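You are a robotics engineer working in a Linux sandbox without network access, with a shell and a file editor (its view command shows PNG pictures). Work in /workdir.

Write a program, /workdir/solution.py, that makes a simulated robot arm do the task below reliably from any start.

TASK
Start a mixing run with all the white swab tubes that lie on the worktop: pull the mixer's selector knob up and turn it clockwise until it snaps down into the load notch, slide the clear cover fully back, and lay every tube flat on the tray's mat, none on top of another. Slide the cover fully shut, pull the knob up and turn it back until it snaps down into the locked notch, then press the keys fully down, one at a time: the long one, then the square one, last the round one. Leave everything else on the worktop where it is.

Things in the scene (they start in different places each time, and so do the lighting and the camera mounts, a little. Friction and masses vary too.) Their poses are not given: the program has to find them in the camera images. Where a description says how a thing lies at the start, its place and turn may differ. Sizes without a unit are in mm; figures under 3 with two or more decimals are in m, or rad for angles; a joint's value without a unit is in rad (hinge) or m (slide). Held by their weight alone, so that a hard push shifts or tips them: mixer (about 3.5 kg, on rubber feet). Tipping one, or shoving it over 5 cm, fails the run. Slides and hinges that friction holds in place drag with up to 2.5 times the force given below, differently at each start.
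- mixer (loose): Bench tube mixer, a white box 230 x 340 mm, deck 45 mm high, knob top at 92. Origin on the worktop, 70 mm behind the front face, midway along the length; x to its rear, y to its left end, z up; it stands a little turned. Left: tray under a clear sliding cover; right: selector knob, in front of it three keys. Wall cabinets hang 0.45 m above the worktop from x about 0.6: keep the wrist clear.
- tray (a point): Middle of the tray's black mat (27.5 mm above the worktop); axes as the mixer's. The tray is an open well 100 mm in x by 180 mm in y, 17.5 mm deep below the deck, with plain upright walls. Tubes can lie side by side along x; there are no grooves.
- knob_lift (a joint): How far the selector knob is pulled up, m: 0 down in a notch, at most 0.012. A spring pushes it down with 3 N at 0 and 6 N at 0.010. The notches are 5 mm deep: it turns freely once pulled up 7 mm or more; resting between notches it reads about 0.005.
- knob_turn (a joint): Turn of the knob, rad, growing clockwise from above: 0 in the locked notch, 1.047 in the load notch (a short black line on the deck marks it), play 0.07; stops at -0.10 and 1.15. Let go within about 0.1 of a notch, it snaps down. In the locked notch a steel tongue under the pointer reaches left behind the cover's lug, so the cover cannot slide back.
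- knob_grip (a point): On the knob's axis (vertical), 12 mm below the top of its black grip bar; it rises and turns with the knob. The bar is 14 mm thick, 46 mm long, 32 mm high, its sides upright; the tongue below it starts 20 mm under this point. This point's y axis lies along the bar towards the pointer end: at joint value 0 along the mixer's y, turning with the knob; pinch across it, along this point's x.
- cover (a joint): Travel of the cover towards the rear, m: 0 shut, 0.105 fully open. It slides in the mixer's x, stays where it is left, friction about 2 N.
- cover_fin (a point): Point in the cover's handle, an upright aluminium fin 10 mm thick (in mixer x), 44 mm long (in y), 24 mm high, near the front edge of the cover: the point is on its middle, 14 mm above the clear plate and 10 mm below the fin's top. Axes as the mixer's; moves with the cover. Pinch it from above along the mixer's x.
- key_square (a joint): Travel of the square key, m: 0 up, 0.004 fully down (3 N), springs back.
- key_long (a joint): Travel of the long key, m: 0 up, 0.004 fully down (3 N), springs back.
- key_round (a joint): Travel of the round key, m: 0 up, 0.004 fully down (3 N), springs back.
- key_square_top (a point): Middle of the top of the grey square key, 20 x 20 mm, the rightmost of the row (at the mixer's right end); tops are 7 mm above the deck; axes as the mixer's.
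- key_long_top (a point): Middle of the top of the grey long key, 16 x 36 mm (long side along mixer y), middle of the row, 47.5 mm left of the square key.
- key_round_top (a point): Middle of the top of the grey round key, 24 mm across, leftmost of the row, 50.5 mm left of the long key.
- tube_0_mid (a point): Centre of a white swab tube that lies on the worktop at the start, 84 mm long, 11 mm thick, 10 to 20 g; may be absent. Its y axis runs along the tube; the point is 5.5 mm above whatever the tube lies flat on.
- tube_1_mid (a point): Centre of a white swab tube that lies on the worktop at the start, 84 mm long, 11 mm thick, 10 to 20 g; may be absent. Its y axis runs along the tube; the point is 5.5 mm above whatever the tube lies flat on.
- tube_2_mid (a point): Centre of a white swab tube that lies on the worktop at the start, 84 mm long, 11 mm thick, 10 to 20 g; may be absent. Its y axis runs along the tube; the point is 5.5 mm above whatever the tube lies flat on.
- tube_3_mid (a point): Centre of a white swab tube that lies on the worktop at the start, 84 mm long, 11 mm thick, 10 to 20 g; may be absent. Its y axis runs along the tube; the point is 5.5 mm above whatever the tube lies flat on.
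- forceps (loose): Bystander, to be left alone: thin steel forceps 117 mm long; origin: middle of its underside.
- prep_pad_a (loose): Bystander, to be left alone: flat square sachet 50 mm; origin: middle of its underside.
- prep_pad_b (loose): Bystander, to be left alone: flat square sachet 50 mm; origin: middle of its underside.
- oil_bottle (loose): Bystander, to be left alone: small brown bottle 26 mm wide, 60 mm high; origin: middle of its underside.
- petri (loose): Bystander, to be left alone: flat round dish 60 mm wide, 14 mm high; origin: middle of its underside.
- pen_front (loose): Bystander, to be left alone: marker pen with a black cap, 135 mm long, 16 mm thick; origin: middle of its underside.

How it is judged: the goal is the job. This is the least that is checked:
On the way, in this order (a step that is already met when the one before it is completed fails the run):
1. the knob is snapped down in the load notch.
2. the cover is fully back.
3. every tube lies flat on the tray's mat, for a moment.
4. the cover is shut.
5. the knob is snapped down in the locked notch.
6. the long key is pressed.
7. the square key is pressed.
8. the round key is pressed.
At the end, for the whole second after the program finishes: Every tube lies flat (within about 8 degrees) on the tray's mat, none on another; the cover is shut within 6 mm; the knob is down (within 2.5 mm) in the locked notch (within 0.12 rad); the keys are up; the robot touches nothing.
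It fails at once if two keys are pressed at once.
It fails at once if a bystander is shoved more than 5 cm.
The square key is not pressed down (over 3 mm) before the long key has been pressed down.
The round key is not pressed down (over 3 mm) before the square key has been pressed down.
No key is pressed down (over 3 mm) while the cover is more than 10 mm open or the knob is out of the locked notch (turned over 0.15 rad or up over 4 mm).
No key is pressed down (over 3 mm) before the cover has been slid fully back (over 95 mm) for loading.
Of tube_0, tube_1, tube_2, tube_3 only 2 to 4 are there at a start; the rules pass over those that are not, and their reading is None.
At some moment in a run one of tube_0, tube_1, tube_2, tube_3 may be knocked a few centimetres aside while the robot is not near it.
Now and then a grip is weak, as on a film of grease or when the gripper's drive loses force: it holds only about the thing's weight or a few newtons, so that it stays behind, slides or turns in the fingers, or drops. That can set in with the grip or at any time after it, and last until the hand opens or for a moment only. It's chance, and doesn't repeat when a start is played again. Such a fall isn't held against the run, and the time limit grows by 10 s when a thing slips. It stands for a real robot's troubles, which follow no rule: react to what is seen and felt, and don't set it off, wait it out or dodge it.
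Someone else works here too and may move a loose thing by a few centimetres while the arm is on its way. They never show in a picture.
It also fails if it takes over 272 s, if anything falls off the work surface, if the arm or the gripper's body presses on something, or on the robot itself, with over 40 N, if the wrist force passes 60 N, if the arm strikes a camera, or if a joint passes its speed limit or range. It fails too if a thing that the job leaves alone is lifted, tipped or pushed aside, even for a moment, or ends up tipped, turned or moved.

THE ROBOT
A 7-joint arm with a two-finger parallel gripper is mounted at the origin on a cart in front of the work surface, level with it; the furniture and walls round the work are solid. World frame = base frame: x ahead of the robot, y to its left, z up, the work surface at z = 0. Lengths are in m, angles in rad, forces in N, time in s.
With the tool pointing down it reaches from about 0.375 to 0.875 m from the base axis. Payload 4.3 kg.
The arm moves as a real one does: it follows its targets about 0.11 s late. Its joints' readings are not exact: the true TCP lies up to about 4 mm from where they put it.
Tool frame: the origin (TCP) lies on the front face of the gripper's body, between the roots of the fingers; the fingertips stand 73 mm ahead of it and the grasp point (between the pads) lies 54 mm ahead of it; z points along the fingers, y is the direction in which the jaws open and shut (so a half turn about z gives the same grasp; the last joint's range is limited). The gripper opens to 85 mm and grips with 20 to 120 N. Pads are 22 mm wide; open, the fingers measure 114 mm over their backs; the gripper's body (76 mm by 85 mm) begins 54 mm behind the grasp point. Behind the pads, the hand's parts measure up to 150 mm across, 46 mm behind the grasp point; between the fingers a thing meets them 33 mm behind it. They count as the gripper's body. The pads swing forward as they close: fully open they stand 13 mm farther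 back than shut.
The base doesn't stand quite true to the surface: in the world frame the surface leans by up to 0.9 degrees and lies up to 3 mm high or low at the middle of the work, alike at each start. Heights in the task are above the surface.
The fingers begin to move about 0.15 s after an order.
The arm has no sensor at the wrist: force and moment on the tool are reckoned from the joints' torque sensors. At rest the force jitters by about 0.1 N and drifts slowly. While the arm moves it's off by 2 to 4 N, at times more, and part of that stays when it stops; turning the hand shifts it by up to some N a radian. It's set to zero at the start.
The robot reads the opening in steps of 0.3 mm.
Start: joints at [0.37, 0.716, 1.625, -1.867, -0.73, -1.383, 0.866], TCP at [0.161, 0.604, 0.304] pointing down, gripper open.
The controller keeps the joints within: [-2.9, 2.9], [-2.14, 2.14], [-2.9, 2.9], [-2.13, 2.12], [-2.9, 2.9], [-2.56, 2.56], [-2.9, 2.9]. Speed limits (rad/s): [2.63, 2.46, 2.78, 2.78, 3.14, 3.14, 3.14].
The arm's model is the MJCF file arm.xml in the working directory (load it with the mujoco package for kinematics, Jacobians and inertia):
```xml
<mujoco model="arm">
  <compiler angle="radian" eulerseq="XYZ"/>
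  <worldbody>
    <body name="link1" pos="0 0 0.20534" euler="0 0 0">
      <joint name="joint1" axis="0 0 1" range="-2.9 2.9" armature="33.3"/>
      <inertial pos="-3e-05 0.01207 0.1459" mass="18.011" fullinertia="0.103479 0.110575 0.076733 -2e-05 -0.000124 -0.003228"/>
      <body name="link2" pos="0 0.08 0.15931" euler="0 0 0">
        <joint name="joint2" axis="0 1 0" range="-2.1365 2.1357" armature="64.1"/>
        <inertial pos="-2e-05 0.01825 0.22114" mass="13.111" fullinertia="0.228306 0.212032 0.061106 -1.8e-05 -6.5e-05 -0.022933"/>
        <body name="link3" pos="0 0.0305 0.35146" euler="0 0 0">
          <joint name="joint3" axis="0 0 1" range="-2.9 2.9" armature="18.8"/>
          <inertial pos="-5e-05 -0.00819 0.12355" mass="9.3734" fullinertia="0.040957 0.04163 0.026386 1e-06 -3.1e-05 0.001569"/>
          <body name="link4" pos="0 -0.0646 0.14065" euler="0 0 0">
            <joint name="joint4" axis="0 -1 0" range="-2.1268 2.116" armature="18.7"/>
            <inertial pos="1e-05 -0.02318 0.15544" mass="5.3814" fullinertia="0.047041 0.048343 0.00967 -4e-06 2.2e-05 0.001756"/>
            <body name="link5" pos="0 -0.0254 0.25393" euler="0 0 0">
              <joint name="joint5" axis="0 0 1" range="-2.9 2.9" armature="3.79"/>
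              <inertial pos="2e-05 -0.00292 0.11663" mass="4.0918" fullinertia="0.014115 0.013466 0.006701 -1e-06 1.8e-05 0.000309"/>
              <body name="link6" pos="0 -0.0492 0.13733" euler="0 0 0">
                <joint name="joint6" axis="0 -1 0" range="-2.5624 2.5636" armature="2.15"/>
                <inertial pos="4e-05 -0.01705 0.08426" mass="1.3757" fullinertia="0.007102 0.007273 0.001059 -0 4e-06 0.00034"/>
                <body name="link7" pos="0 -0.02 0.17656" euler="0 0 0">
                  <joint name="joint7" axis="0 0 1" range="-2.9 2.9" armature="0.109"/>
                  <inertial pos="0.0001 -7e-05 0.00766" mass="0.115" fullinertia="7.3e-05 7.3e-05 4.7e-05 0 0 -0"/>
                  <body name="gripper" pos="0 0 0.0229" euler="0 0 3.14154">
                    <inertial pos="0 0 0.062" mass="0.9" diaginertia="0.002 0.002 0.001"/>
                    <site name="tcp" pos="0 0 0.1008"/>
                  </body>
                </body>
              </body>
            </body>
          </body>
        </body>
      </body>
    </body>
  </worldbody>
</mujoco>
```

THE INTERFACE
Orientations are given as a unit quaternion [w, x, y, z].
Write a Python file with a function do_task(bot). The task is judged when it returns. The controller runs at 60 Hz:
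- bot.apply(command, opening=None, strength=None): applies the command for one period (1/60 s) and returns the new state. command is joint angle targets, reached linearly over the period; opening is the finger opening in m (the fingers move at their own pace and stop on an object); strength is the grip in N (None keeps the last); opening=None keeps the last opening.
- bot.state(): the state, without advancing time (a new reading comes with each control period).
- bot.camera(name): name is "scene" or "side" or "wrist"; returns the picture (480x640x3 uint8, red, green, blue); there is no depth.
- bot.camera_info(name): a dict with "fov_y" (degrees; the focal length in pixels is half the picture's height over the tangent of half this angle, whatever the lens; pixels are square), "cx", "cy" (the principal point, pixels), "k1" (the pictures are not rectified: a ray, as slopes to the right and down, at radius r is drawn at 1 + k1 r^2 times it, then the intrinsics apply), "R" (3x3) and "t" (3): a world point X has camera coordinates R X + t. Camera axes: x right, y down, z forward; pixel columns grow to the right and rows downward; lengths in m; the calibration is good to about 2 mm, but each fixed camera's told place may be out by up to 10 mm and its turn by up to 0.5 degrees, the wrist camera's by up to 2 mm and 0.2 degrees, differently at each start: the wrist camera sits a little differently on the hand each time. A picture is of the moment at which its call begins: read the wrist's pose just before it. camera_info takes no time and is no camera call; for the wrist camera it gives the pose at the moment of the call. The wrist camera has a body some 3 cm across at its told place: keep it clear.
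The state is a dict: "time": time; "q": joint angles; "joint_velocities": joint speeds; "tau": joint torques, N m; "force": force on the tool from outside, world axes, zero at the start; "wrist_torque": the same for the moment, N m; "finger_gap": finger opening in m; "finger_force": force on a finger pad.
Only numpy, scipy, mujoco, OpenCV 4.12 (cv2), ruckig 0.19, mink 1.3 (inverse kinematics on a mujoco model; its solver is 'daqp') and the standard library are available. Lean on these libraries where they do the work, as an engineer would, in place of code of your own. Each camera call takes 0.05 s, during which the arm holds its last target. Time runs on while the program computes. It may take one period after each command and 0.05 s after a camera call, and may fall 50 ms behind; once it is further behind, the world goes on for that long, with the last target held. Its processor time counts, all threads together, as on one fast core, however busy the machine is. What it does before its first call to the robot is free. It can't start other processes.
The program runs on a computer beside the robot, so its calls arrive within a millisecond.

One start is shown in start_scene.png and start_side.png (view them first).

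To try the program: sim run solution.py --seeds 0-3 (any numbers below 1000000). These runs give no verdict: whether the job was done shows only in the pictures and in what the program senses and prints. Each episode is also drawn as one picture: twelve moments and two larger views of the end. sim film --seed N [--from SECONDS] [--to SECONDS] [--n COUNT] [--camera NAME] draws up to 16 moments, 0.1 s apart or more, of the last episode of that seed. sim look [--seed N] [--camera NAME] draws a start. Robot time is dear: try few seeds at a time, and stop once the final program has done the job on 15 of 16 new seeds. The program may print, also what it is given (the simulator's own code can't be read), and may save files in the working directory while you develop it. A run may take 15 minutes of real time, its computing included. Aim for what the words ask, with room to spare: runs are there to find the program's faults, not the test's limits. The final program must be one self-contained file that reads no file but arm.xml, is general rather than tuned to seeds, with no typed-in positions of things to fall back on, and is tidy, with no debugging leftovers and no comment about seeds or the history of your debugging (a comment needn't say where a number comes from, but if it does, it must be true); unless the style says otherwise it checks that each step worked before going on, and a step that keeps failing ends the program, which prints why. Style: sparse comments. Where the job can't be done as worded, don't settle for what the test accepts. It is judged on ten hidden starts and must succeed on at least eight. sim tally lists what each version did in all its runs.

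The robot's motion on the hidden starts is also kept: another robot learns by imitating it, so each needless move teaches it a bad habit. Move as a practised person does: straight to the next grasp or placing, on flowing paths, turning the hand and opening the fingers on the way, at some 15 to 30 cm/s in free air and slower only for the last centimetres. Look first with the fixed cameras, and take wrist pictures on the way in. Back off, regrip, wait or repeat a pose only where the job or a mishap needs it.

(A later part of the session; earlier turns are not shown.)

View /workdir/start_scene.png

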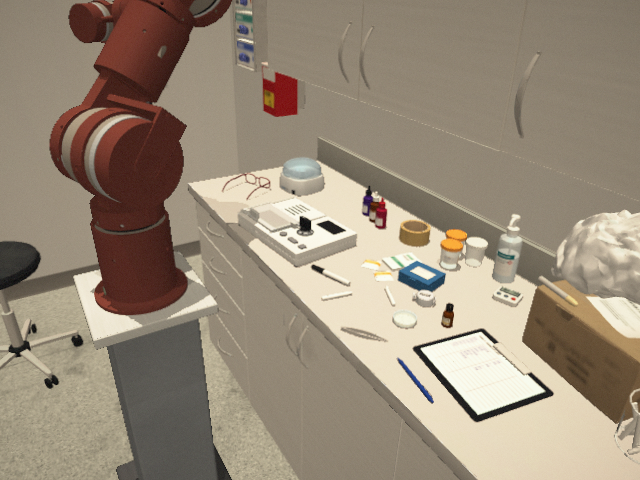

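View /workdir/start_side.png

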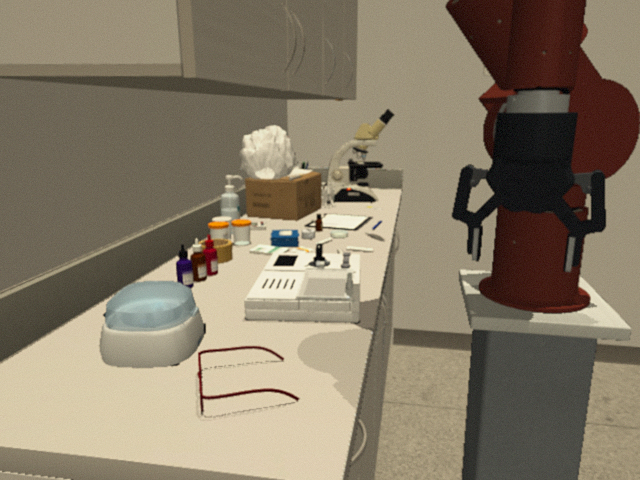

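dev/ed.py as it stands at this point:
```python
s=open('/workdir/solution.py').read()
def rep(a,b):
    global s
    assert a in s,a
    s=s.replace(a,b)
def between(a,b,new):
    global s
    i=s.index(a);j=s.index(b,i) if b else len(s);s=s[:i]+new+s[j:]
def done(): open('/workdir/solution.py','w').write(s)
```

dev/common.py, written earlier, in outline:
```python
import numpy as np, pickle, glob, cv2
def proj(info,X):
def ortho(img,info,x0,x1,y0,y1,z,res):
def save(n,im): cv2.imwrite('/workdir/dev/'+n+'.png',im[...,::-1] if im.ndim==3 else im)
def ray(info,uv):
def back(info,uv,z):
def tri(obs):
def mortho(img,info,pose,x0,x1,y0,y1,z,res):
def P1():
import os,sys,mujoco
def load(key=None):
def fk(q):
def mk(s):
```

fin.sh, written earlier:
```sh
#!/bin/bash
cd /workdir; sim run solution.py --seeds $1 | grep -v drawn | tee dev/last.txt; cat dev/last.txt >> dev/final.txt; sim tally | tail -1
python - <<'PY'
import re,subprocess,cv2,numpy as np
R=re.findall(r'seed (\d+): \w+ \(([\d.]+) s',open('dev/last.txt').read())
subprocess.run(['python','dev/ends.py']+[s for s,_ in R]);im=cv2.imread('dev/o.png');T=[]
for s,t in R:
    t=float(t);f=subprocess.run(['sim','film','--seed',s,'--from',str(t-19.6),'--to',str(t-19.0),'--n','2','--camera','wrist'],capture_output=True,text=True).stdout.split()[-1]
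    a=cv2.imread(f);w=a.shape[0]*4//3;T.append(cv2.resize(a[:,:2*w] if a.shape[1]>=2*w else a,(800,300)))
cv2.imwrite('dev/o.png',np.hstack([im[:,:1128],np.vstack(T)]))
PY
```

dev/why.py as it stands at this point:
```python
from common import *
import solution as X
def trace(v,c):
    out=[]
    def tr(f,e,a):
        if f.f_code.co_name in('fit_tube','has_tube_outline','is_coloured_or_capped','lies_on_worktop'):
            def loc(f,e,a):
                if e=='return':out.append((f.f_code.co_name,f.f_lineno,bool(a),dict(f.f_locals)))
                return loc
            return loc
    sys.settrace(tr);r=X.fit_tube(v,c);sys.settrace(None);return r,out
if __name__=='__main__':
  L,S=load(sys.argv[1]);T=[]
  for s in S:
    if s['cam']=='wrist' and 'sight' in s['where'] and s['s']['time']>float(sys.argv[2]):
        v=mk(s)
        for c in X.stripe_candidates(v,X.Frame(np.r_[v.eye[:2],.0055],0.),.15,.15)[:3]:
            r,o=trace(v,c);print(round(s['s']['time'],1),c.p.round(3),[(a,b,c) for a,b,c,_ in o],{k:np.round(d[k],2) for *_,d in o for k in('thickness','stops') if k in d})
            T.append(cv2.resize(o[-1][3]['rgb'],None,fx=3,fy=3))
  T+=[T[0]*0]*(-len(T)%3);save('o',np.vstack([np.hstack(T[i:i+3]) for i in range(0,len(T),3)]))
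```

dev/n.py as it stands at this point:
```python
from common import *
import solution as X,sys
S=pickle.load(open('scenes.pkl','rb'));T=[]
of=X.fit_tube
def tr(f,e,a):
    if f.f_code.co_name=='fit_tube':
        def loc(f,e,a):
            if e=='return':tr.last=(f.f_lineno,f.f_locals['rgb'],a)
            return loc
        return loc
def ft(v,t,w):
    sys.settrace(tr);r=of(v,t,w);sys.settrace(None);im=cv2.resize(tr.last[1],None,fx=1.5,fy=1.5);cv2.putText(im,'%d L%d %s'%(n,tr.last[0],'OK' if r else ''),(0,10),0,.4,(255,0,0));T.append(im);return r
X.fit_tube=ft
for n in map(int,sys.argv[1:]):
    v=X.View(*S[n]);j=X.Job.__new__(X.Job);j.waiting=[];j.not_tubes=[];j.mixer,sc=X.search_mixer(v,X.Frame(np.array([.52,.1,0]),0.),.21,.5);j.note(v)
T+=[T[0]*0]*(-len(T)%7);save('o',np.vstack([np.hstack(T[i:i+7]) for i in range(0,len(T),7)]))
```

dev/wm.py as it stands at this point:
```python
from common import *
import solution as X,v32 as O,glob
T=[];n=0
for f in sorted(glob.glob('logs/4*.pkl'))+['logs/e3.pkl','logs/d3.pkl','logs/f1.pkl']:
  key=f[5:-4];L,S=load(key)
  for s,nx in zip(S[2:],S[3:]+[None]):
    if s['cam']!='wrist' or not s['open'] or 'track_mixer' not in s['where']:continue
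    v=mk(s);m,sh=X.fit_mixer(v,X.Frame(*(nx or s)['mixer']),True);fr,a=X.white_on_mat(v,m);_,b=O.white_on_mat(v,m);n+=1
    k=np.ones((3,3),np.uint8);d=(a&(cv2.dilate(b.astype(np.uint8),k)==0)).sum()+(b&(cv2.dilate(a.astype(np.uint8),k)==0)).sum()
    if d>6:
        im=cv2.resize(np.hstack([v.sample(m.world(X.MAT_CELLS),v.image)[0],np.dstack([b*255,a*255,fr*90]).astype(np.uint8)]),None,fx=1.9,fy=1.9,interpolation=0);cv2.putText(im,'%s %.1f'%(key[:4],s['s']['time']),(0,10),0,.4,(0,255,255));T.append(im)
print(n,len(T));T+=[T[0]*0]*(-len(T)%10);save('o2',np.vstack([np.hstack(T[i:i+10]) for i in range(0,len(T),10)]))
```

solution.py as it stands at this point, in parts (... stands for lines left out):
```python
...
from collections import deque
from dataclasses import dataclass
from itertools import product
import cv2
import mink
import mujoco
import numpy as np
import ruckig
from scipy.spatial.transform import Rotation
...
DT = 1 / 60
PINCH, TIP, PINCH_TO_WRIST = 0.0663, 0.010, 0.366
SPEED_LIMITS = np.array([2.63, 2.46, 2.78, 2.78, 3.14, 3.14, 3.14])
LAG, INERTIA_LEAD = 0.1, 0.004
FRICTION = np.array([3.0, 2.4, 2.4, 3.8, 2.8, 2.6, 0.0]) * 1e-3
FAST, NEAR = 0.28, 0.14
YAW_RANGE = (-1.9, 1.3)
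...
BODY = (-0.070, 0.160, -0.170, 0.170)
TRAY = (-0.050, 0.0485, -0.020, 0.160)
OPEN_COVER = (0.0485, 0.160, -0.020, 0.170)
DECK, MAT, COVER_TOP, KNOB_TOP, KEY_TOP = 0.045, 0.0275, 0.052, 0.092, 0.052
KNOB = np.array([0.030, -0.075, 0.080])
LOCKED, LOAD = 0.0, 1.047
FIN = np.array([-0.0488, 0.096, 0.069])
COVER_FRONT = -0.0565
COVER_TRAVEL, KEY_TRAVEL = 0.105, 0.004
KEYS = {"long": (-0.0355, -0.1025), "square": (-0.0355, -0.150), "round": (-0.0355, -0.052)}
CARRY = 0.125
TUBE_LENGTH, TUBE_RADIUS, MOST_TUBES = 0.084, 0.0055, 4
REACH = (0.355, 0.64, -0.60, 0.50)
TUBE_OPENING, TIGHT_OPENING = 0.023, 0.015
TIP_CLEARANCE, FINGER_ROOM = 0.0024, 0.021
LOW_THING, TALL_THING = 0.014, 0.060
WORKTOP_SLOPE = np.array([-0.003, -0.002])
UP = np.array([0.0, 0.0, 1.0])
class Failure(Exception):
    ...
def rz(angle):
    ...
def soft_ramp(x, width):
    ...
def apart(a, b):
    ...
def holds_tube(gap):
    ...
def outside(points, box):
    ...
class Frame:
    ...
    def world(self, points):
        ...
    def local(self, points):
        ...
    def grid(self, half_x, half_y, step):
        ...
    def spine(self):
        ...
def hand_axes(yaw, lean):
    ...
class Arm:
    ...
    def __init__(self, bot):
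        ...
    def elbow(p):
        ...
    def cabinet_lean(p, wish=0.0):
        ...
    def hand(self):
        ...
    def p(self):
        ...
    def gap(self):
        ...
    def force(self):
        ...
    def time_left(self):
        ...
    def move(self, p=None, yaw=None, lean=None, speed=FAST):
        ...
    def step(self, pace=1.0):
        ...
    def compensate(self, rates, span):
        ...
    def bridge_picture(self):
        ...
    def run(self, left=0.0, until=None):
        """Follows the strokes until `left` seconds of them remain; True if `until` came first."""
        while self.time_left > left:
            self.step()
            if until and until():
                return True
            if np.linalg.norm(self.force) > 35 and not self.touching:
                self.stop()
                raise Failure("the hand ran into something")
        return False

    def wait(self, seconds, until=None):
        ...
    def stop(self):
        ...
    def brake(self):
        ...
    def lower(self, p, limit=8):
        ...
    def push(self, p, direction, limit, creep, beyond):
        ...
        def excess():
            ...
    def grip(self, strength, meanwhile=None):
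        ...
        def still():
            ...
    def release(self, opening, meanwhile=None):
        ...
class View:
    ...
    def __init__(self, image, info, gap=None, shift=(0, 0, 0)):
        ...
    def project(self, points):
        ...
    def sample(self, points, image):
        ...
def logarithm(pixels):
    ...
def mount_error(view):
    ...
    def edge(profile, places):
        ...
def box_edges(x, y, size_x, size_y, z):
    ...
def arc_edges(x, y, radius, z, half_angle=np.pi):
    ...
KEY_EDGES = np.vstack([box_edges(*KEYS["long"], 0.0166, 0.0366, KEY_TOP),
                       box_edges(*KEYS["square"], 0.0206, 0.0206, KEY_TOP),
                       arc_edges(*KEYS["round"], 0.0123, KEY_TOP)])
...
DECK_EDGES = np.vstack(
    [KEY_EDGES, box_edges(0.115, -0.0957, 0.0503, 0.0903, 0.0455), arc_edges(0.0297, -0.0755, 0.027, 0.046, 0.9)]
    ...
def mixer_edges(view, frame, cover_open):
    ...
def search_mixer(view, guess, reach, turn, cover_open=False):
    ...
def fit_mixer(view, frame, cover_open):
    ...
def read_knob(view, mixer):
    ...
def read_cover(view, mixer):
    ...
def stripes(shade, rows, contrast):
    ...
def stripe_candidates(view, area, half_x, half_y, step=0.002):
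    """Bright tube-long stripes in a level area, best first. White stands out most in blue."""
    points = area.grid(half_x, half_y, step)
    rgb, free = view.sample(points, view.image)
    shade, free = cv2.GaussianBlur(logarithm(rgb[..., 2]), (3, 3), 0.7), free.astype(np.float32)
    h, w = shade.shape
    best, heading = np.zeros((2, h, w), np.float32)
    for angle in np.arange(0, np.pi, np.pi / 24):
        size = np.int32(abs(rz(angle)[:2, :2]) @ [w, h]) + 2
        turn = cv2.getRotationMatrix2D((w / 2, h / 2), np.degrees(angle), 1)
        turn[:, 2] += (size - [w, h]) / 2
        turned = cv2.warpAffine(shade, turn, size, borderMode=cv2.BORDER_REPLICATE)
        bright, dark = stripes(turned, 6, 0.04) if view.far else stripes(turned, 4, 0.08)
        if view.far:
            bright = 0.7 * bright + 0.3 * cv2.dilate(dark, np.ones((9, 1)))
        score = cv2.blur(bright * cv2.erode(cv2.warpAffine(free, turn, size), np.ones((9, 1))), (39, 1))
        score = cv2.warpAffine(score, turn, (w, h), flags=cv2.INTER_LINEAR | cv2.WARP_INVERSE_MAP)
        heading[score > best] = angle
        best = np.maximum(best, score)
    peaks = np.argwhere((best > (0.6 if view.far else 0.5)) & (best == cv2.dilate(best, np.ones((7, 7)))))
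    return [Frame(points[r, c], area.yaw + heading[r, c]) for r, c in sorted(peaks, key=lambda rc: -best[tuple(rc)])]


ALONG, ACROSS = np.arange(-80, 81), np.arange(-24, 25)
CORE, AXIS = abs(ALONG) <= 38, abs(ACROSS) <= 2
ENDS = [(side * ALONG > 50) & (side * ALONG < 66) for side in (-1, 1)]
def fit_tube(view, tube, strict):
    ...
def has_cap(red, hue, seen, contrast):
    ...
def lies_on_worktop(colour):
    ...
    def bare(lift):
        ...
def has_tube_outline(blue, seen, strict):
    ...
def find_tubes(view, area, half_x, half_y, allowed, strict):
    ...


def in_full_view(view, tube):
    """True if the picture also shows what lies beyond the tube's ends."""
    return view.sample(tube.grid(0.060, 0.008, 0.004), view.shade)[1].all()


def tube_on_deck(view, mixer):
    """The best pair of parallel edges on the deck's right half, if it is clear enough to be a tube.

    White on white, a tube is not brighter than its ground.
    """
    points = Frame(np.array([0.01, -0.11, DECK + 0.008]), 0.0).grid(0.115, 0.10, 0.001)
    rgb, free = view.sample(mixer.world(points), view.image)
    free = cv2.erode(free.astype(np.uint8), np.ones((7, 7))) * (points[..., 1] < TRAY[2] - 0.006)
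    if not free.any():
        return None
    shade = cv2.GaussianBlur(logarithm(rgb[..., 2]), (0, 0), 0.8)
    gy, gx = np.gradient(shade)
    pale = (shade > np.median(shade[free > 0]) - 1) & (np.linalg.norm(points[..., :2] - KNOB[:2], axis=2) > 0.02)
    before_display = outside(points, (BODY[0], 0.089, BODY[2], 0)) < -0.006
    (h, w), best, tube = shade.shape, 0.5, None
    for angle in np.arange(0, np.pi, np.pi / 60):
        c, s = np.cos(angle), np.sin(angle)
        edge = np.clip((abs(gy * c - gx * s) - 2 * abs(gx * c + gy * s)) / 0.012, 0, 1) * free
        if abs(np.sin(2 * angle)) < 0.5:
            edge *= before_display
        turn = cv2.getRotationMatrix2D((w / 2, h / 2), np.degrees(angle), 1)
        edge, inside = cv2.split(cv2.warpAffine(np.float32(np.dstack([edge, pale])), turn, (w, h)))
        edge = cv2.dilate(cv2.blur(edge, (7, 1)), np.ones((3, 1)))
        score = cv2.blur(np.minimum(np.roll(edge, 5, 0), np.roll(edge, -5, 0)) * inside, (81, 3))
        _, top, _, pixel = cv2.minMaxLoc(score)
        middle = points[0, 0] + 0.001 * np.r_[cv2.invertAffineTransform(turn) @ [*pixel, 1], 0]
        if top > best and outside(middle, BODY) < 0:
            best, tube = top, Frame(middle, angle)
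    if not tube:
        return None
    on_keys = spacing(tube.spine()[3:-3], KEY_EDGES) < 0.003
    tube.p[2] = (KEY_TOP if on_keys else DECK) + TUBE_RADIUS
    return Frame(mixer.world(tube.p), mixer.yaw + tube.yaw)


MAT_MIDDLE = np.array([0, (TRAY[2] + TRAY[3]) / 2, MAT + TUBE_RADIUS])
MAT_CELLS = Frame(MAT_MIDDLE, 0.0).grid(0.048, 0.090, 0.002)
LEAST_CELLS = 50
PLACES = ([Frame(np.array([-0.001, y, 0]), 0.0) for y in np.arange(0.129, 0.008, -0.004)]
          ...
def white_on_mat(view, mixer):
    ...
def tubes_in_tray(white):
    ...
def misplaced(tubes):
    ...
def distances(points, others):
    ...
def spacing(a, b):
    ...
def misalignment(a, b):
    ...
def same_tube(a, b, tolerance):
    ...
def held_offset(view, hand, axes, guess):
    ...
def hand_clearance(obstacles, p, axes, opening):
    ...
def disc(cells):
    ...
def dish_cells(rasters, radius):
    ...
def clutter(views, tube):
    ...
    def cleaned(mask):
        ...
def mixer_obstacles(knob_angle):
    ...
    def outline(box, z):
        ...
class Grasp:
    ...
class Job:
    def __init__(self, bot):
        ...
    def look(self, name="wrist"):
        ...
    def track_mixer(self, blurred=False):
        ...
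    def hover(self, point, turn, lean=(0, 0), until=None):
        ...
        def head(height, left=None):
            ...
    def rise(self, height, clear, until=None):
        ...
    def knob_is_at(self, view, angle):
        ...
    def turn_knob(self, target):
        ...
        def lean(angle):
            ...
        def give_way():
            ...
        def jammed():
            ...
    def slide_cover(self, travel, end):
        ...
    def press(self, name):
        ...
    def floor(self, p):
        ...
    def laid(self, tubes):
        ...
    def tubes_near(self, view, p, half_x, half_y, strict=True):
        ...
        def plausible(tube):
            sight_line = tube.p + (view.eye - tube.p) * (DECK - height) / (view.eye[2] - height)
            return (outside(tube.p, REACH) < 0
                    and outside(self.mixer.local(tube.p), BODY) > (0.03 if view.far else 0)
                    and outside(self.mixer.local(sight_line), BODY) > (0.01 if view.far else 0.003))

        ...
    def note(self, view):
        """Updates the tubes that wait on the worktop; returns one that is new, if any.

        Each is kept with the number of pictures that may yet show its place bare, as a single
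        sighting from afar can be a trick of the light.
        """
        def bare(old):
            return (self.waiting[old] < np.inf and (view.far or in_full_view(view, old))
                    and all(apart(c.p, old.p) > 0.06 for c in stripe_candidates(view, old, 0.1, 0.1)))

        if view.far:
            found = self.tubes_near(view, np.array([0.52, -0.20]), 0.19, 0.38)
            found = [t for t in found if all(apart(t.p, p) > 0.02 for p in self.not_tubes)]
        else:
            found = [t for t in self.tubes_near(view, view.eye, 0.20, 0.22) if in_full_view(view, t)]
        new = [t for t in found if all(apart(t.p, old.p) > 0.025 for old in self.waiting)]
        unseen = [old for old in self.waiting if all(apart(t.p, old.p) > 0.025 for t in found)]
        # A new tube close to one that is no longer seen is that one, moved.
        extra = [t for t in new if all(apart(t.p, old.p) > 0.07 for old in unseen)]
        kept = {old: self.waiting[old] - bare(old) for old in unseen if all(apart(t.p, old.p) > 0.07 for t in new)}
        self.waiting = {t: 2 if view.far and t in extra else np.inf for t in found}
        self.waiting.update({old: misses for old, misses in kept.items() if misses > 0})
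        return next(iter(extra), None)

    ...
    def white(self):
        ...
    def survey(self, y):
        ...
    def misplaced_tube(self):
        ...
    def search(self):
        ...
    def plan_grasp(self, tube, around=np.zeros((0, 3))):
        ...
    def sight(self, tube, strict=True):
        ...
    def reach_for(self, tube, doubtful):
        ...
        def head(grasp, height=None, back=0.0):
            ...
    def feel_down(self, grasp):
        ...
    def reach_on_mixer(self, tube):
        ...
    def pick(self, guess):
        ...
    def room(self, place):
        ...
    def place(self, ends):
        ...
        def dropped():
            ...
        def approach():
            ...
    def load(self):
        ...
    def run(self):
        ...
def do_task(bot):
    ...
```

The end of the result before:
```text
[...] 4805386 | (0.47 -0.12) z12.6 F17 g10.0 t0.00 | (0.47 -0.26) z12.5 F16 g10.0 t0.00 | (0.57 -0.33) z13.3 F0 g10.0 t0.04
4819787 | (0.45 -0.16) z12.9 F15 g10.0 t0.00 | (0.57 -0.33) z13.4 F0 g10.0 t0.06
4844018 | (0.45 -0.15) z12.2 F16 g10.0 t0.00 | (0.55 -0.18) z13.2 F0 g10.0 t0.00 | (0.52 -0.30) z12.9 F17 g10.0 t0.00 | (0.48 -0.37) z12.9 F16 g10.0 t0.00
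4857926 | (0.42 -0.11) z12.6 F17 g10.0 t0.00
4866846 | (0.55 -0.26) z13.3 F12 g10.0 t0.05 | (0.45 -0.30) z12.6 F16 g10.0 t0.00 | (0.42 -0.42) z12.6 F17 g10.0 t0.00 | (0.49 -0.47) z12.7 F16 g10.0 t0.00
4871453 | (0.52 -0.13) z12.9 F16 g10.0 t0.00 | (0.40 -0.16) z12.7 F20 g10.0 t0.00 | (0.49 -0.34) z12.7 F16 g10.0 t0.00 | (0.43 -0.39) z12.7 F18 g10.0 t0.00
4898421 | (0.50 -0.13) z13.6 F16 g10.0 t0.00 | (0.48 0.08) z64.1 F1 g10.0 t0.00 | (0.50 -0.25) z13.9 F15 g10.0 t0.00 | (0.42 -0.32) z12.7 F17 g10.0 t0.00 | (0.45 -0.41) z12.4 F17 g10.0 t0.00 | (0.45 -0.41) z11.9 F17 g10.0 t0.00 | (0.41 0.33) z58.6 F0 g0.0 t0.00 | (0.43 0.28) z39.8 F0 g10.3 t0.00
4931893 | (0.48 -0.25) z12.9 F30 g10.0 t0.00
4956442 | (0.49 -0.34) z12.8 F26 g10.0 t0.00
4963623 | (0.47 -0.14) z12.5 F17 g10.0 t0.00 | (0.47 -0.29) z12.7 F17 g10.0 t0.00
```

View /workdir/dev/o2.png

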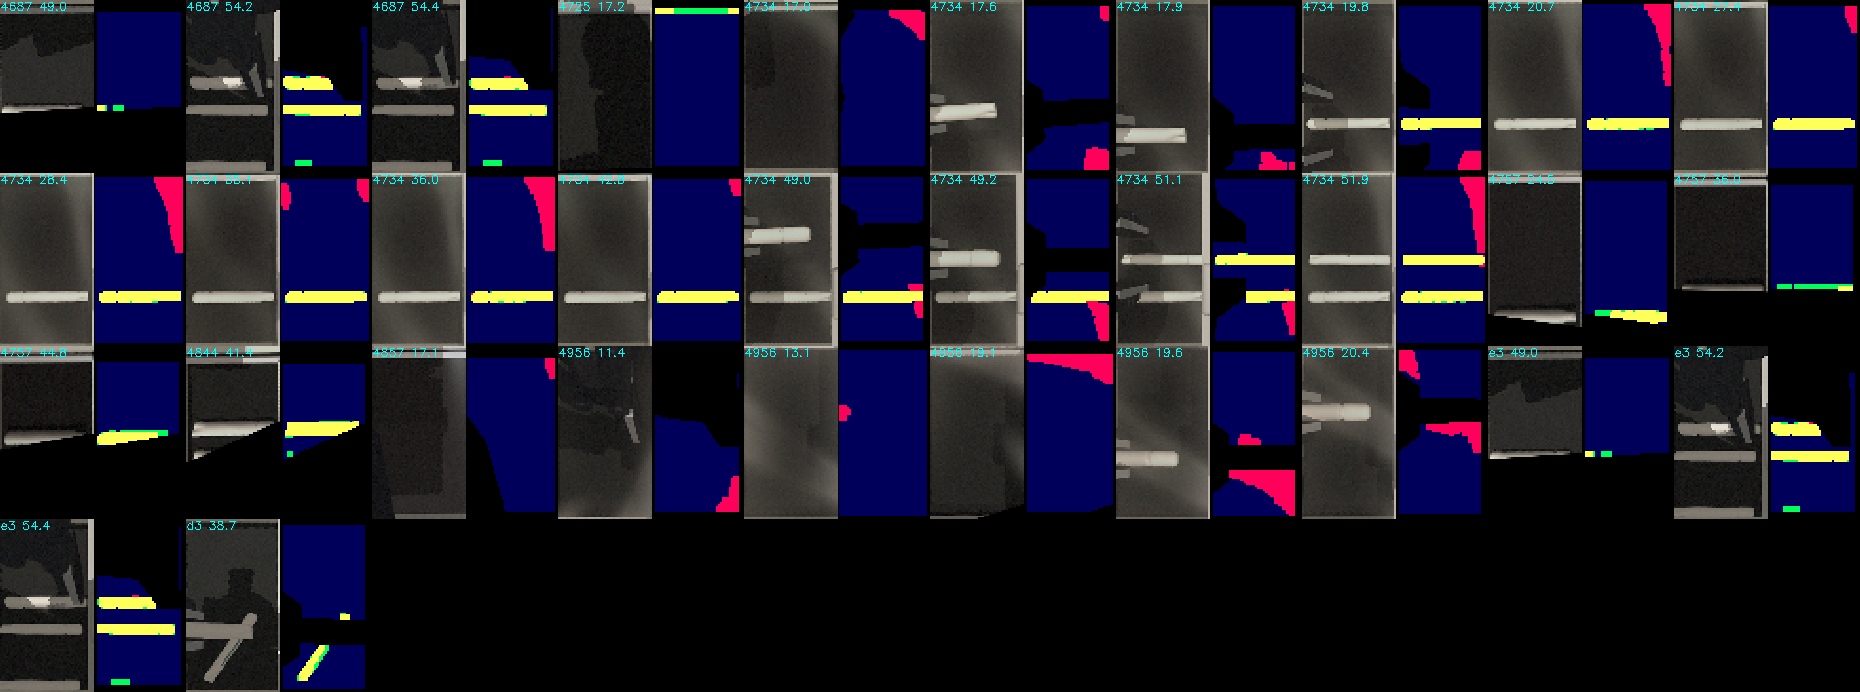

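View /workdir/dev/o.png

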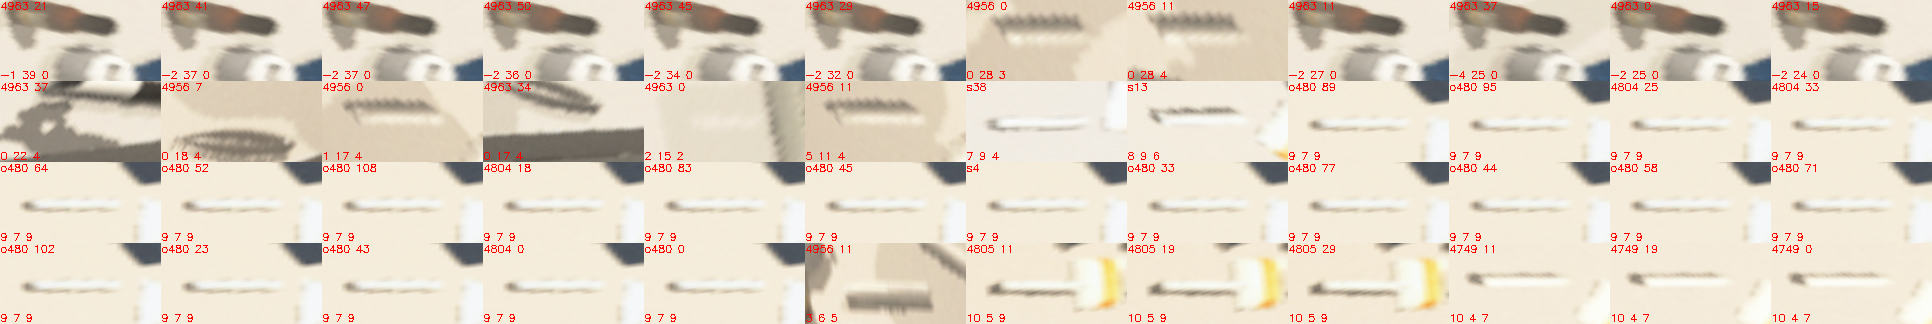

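```bash
cd /workdir/dev && cat > e22.py <<'EOF'
from ed import *
rep('''            if np.linalg.norm(self.force) > 35 and not self.touching:
''','''            opposed = self.force @ (self.goal - self.pose)[:3] < 0
            if opposed and np.linalg.norm(self.force) > 35 and not self.touching:
''')
done()
EOF
python e22.py; sed -i "s/'is_coloured_or_capped'/'has_cap'/; s/X.fit_tube(v,c)/X.fit_tube(v,c,True)/" why.py; cat > why2.py <<'EOF'
from why import *
L,S=load('4956442');T=[]
for s in S:
  if s['cam']=='scene':
    v=mk(s);C=X.stripe_candidates(v,X.Frame(np.array([.52,-.2,.0055]),0.),.19,.38)
    for p in([0.5, -0.33], [0.51, -0.11], [0.45, -0.16], [0.53, -0.39]):
        c=[t for t in C if X.apart(t.p,p)<.03]
        if not c:print(round(s['s']['time']),p,'no cand');T.append(cv2.resize(v.sample(X.Frame(np.r_[p,.0055],1.).grid(.08,.024,.001),v.image)[0],None,fx=2.5,fy=2.5));continue
        r,o=trace(v,c[0]);d=o[-1][3];print(round(s['s']['time']),p,[(a,b,c) for a,b,c,_ in o],d['line'][X.CORE].mean().round(2),d.get('runs_on'));T.append(cv2.resize(d['rgb'],None,fx=2.5,fy=2.5))
save('o',np.vstack([np.hstack(T[i:i+4]) for i in range(0,len(T),4)]))
R=pickle.load(open('far.pkl','rb'));U=[]
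for r in R:
    b=cv2.GaussianBlur(X.logarithm(r['rgb']),(5,3),0)[16:65,:,2];lev=b[X.AXIS].max(0);q=[]
    for row in(-20,-12,12,20):
        l=(lev-b[abs(X.ACROSS-row)<=3])[:,X.CORE]
        if ((l>.02)&(l<.4)).mean()>.55:q.append(np.subtract(*np.percentile(l,[75,25])))
    U.append((round(float(min(q)),3),r['tag']))
print(sorted(U)[-45:])
EOF
python why2.py
```

View /workdir/dev/o.png

```text
0 [0.5, -0.33] [('has_cap', 551, False), ('lies_on_worktop', 561, True), ('fit_tube', 542, True)] 1.0 False
0 [0.51, -0.11] [('has_cap', 551, False), ('lies_on_worktop', 561, True), ('fit_tube', 542, True)] 1.0 False
0 [0.45, -0.16] no cand
0 [0.53, -0.39] [('has_cap', 551, False), ('lies_on_worktop', 561, True), ('fit_tube', 542, True)] 1.0 False
7 [0.5, -0.33] [('has_cap', 551, False), ('lies_on_worktop', 561, True), ('fit_tube', 542, True)] 1.0 False
7 [0.51, -0.11] [('has_cap', 551, False), ('lies_on_worktop', 561, True), ('fit_tube', 542, True)] 1.0 False
7 [0.45, -0.16] [('has_cap', 551, False), ('lies_on_worktop', 561, True), ('fit_tube', 542, True)] 0.91 False
7 [0.53, -0.39] no cand
11 [0.5, -0.33] [('has_cap', 551, False), ('lies_on_worktop', 561, True), ('fit_tube', 542, True)] 1.0 False
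11 [0.51, -0.11] [('has_cap', 551, False), ('lies_on_worktop', 561, True), ('fit_tube', 542, True)] 0.94 False
11 [0.45, -0.16] no cand
11 [0.53, -0.39] [('has_cap', 551, False), ('lies_on_worktop', 561, True), ('fit_tube', 542, True)] 1.0 False
[(0.02, 's18'), (0.021, '4956 0'), (0.021, 's36'), (0.021, 's40'), (0.026, 'd3 29'), (0.027, 's37'), (0.028, 's43'), (0.029, '4956 0'), (0.03, '4963 11'), (0.03, 's19'), (0.032, '4790 0'), (0.032, '4790 11'), (0.032, '4790 11'), (0.034, '4963 0'), (0.037, '4956 7'), (0.047, 'd1 22'), (0.049, '4956 11'), (0.049, '4963 15'), (0.053, '4963 47'), (0.058, '4790 0'), (0.059, '4956 11'), (0.076, '4956 7'), (0.13, '4790 11'), (0.137, '4790 0'), (0.164, '4963 37'), (0.164, 's31'), (0.168, '4734 26'), (0.17, '4734 41'), (0.171, '4734 19'), (0.171, '4734 33'), (0.171, 's20'), (0.191, '4790 0'), (0.192, '4963 37'), (0.202, '4963 47'), (0.203, '4963 29'), (0.203, '4963 50'), (0.204, '4963 0'), (0.205, '4963 45'), (0.207, '4963 11'), (0.207, '4963 41'), (0.21, '4963 21'), (0.214, '4963 15'), (0.238, '4963 37'), (0.428, '4963 34'), (0.55, '4963 37')]
```

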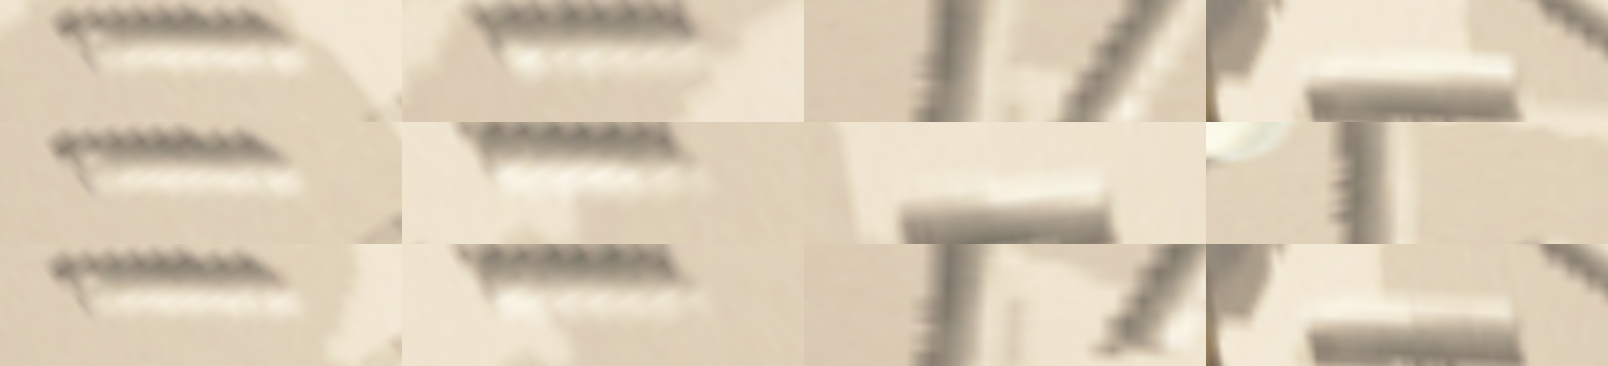

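```bash
cd /workdir/dev && cat > e23.py <<'EOF'
from ed import *
rep('''            return (outside(tube.p, REACH) < 0
                    and outside(self.mixer.local(tube.p), BODY) > (0.03 if view.far else 0)
''','''            return (outside(tube.p, REACH) < (-0.02 if view.far else 0)
                    and outside(self.mixer.local(tube.p), BODY) > (0.03 if view.far else 0)
''')
between('''        def bare(old):
            return (self.waiting''','''        if view.far:
            found = self''','''        def bare(old):
            return self.waiting[old] < np.inf and is_bare(view, old)

''')
rep('''def tube_on_deck(''','''def is_bare(view, tube):
    """True if no outline shows where the tube was seen, and no stripe near there."""
    profile = np.median(view.sample(tube.grid(0.030, 0.016, 0.002), view.shade)[0], 1)
    return (in_full_view(view, tube) and np.ptp(profile) < 0.05
            and all(apart(stripe.p, tube.p) > 0.06 for stripe in stripe_candidates(view, tube, 0.1, 0.1)))


def tube_on_deck(''')
done()
EOF
python e23.py; cat > fs4.py <<'EOF'
from common import *
import glob,types
src=open('/workdir/solution.py').read();import solution as X
D=[]
for n,(a,b) in enumerate(pickle.load(open('scenes.pkl','rb'))): v=X.View(a,b);D.append(('s%d'%n,v,X.search_mixer(v,X.Frame(np.array([.52,.1,0]),0.),.21,.5)[0]))
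for f in sorted(glob.glob('logs/4*.pkl')):
  key=f[5:-4];L,S=load(key)
  for s in S:
    if s['cam']=='scene' and 'search' not in s['where'] and not(key=='4963623' and s['s']['time']>30):v=mk(s);D.append(('%s@%.0f'%(key[:4],s['s']['time']),v,X.Frame(*s['mixer']) if s['mixer'] else X.search_mixer(v,X.Frame(np.array([.52,.1,0]),0.),.21,.5)[0]))
def run(*reps):
    t=src
    for a,b in reps: assert a in t,a;t=t.replace(a,b)
    M=types.ModuleType('M');sys.modules['M']=M;exec(t,M.__dict__);R=[]
    for tag,v,m in D:
        j=M.Job.__new__(M.Job);j.mixer=m;R.append(j.tubes_near(v,np.array([.52,-.2]),.19,.38))
    return R
B=run();T=[];print(len(D),sum(map(len,B)))
for name,reps in(('c3',[('6, 0.04','6, 0.03'),('12, 0.04','12, 0.03')]),('c2',[('6, 0.04','6, 0.02'),('12, 0.04','12, 0.025')]),('d',[('0.7 * bright + 0.3 * cv2','0.7 * bright + 0.45 * cv2'),('12, 0.04','12, 0.03')])):
    R=run(*reps)
    for (tag,v,m),a,b in zip(D,R,B):
        for sg,P,Q in(('+',a,b),('-',b,a)):
            for t in P:
                if not any(X.same_tube(t,q,.01) for q in Q):
                    im=cv2.resize(v.sample(t.grid(.08,.03,.001),v.image)[0],(190,72));cv2.putText(im,name+sg+tag,(0,10),0,.4,(255,0,0));T.append(im)
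T+=[T[0]*0]*(-len(T)%10);save('o',np.vstack([np.hstack(T[i:i+10]) for i in range(0,len(T),10)]))
EOF
python fs4.py
```

View /workdir/dev/o.png

```text
144 365
```

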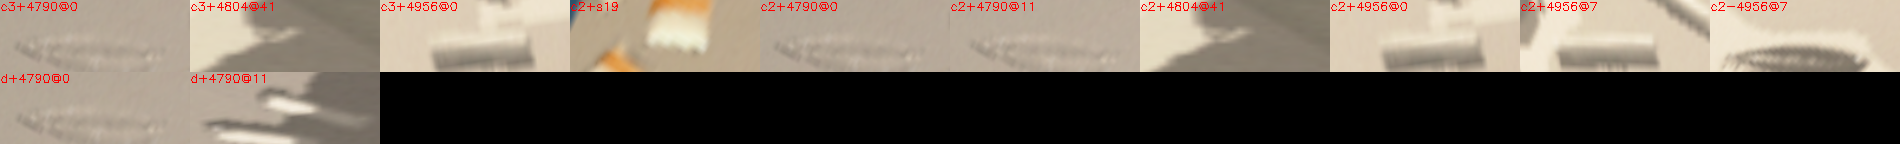

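```bash
cd /workdir && awk 'length>120{print FILENAME": "FNR}' solution.py; echo "--- new version" >> dev/final.txt; dev/fin.sh 300,304-306
```

View /workdir/dev/o.png

```text
seed 300: ran (65.4 s, 0.2 s of it while the program computed)
  peaks (forces smoothed over 0.04 s; joint_speed as a share of its limit): {'wrist_N': 20.12, 'joint_speed': 0.45}; upsets: ['tube_0 was moved 15 mm at 13.4 s']
seed 304: ran (55.83 s, 0.19 s of it while the program computed)
  peaks (forces smoothed over 0.04 s; joint_speed as a share of its limit): {'wrist_N': 21.88, 'joint_speed': 0.56}
seed 305: ran (55.79 s, 0.24 s of it while the program computed)
  peaks (forces smoothed over 0.04 s; joint_speed as a share of its limit): {'wrist_N': 22.37, 'joint_speed': 0.52}; upsets: ['tube_0 was moved 32 mm at 13.5 s', 'tube_0 knocked at 17.6 s']
seed 306: ran (56.33 s, 0.26 s of it while the program computed)
  peaks (forces smoothed over 0.04 s; joint_speed as a share of its limit): {'wrist_N': 22.76, 'joint_speed': 0.48}; upsets: ['tube_0 was moved 31 mm at 2.8 s']
4 run
version 35, solution.py as it stands: 4 runs, on seeds 300,304-306; peak wrist force 23 N, highest fall 1 mm, largest shift of a thing to be left alone 0 mm
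```

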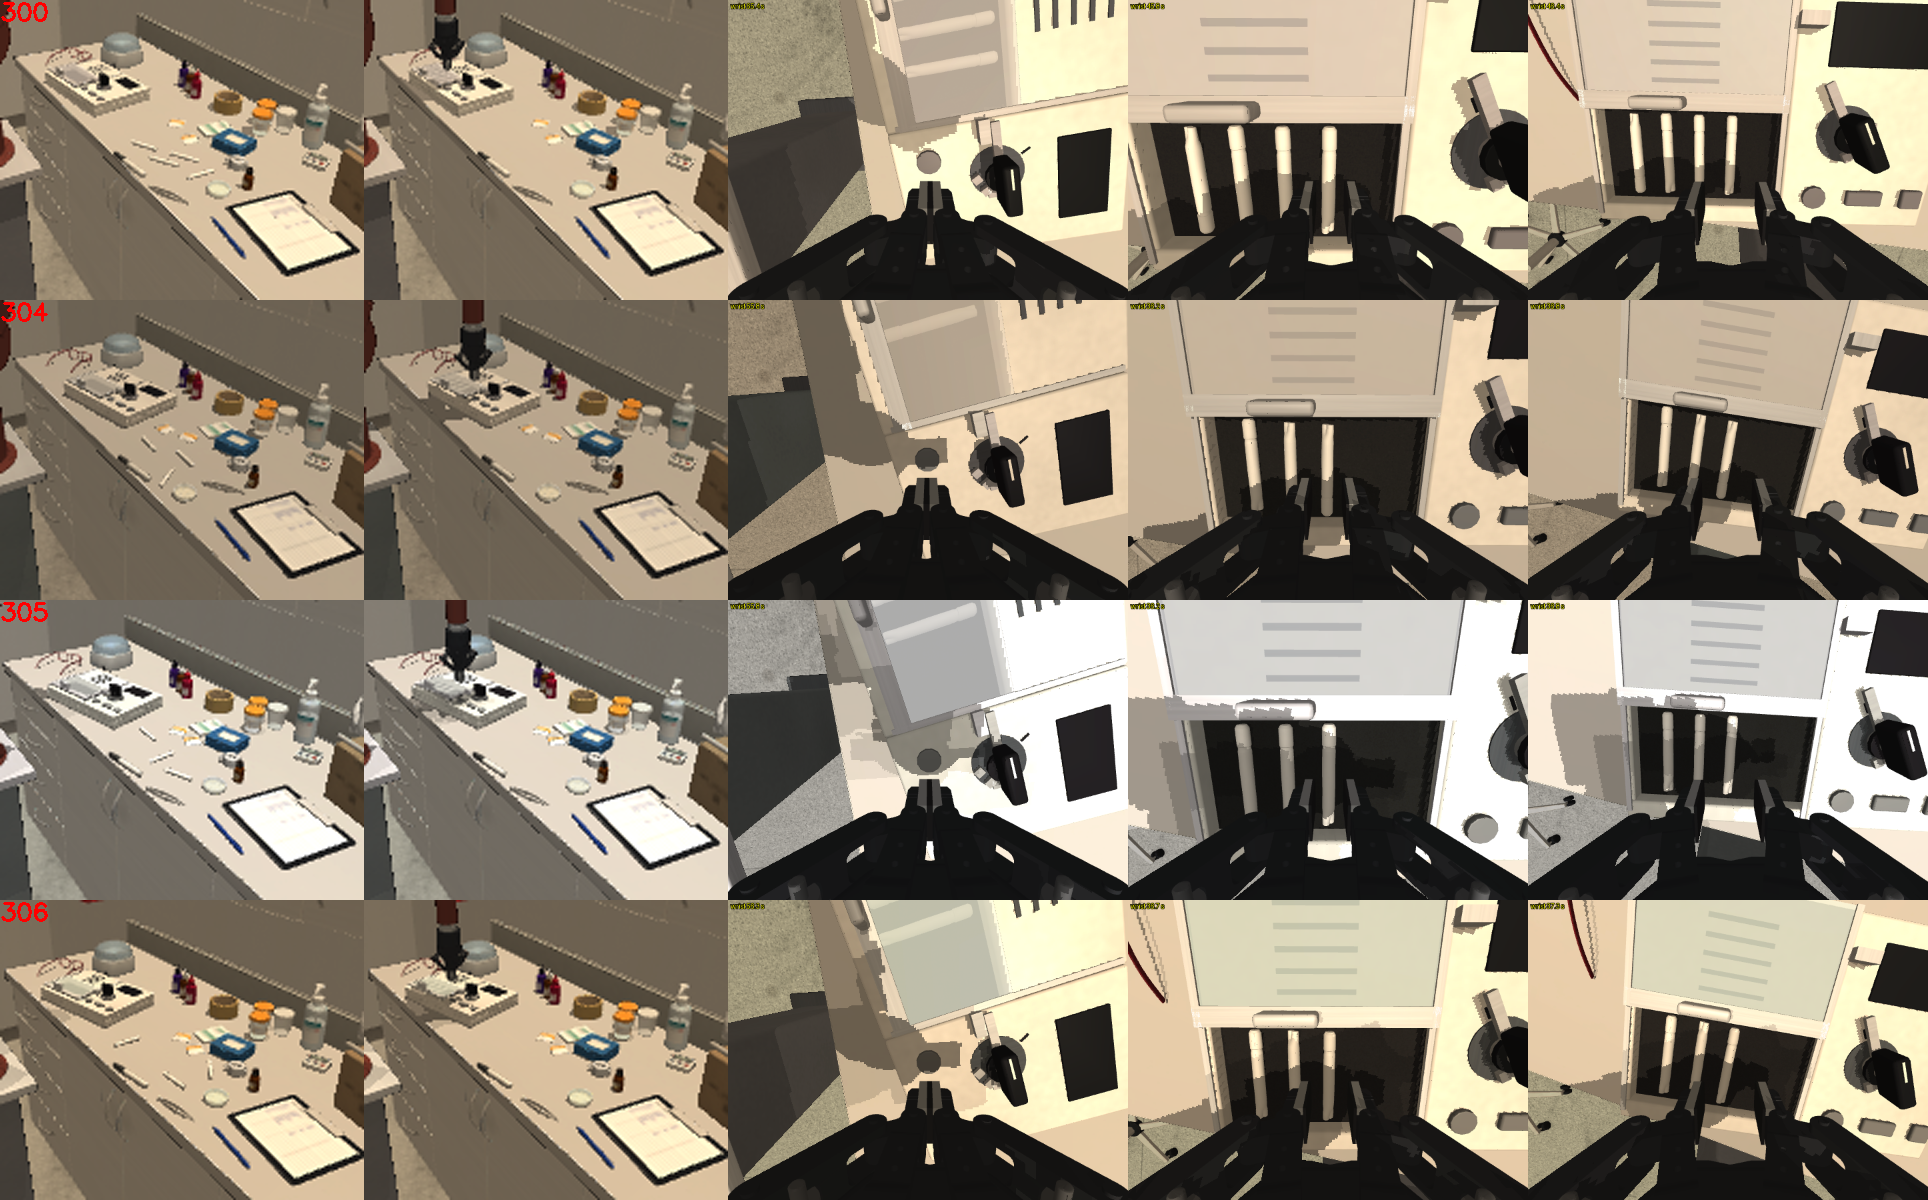

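```bash
cd /workdir && dev/fin.sh 307-310
```

View /workdir/dev/o.png

```text
seed 307: ran (54.94 s, 0.23 s of it while the program computed)
  peaks (forces smoothed over 0.04 s; joint_speed as a share of its limit): {'wrist_N': 20.32, 'joint_speed': 0.57}
seed 308: ran (57.03 s, 0.23 s of it while the program computed)
  peaks (forces smoothed over 0.04 s; joint_speed as a share of its limit): {'wrist_N': 22.54, 'joint_speed': 0.44}; upsets: ['tube_0 was moved 21 mm at 13.1 s', 'tube_2 knocked at 50.6 s']
seed 309: ran (56.05 s, 0.23 s of it while the program computed)
  peaks (forces smoothed over 0.04 s; joint_speed as a share of its limit): {'wrist_N': 22.34, 'joint_speed': 0.47}; upsets: ['tube_0 knocked at 49.7 s']
seed 310: ran (57.5 s, 0.25 s of it while the program computed)
  peaks (forces smoothed over 0.04 s; joint_speed as a share of its limit): {'wrist_N': 28.07, 'joint_speed': 0.52}
4 run
version 35, solution.py as it stands: 8 runs, on seeds 300,304-310; peak wrist force 28 N, highest fall 2 mm, largest shift of a thing to be left alone 0 mm
```

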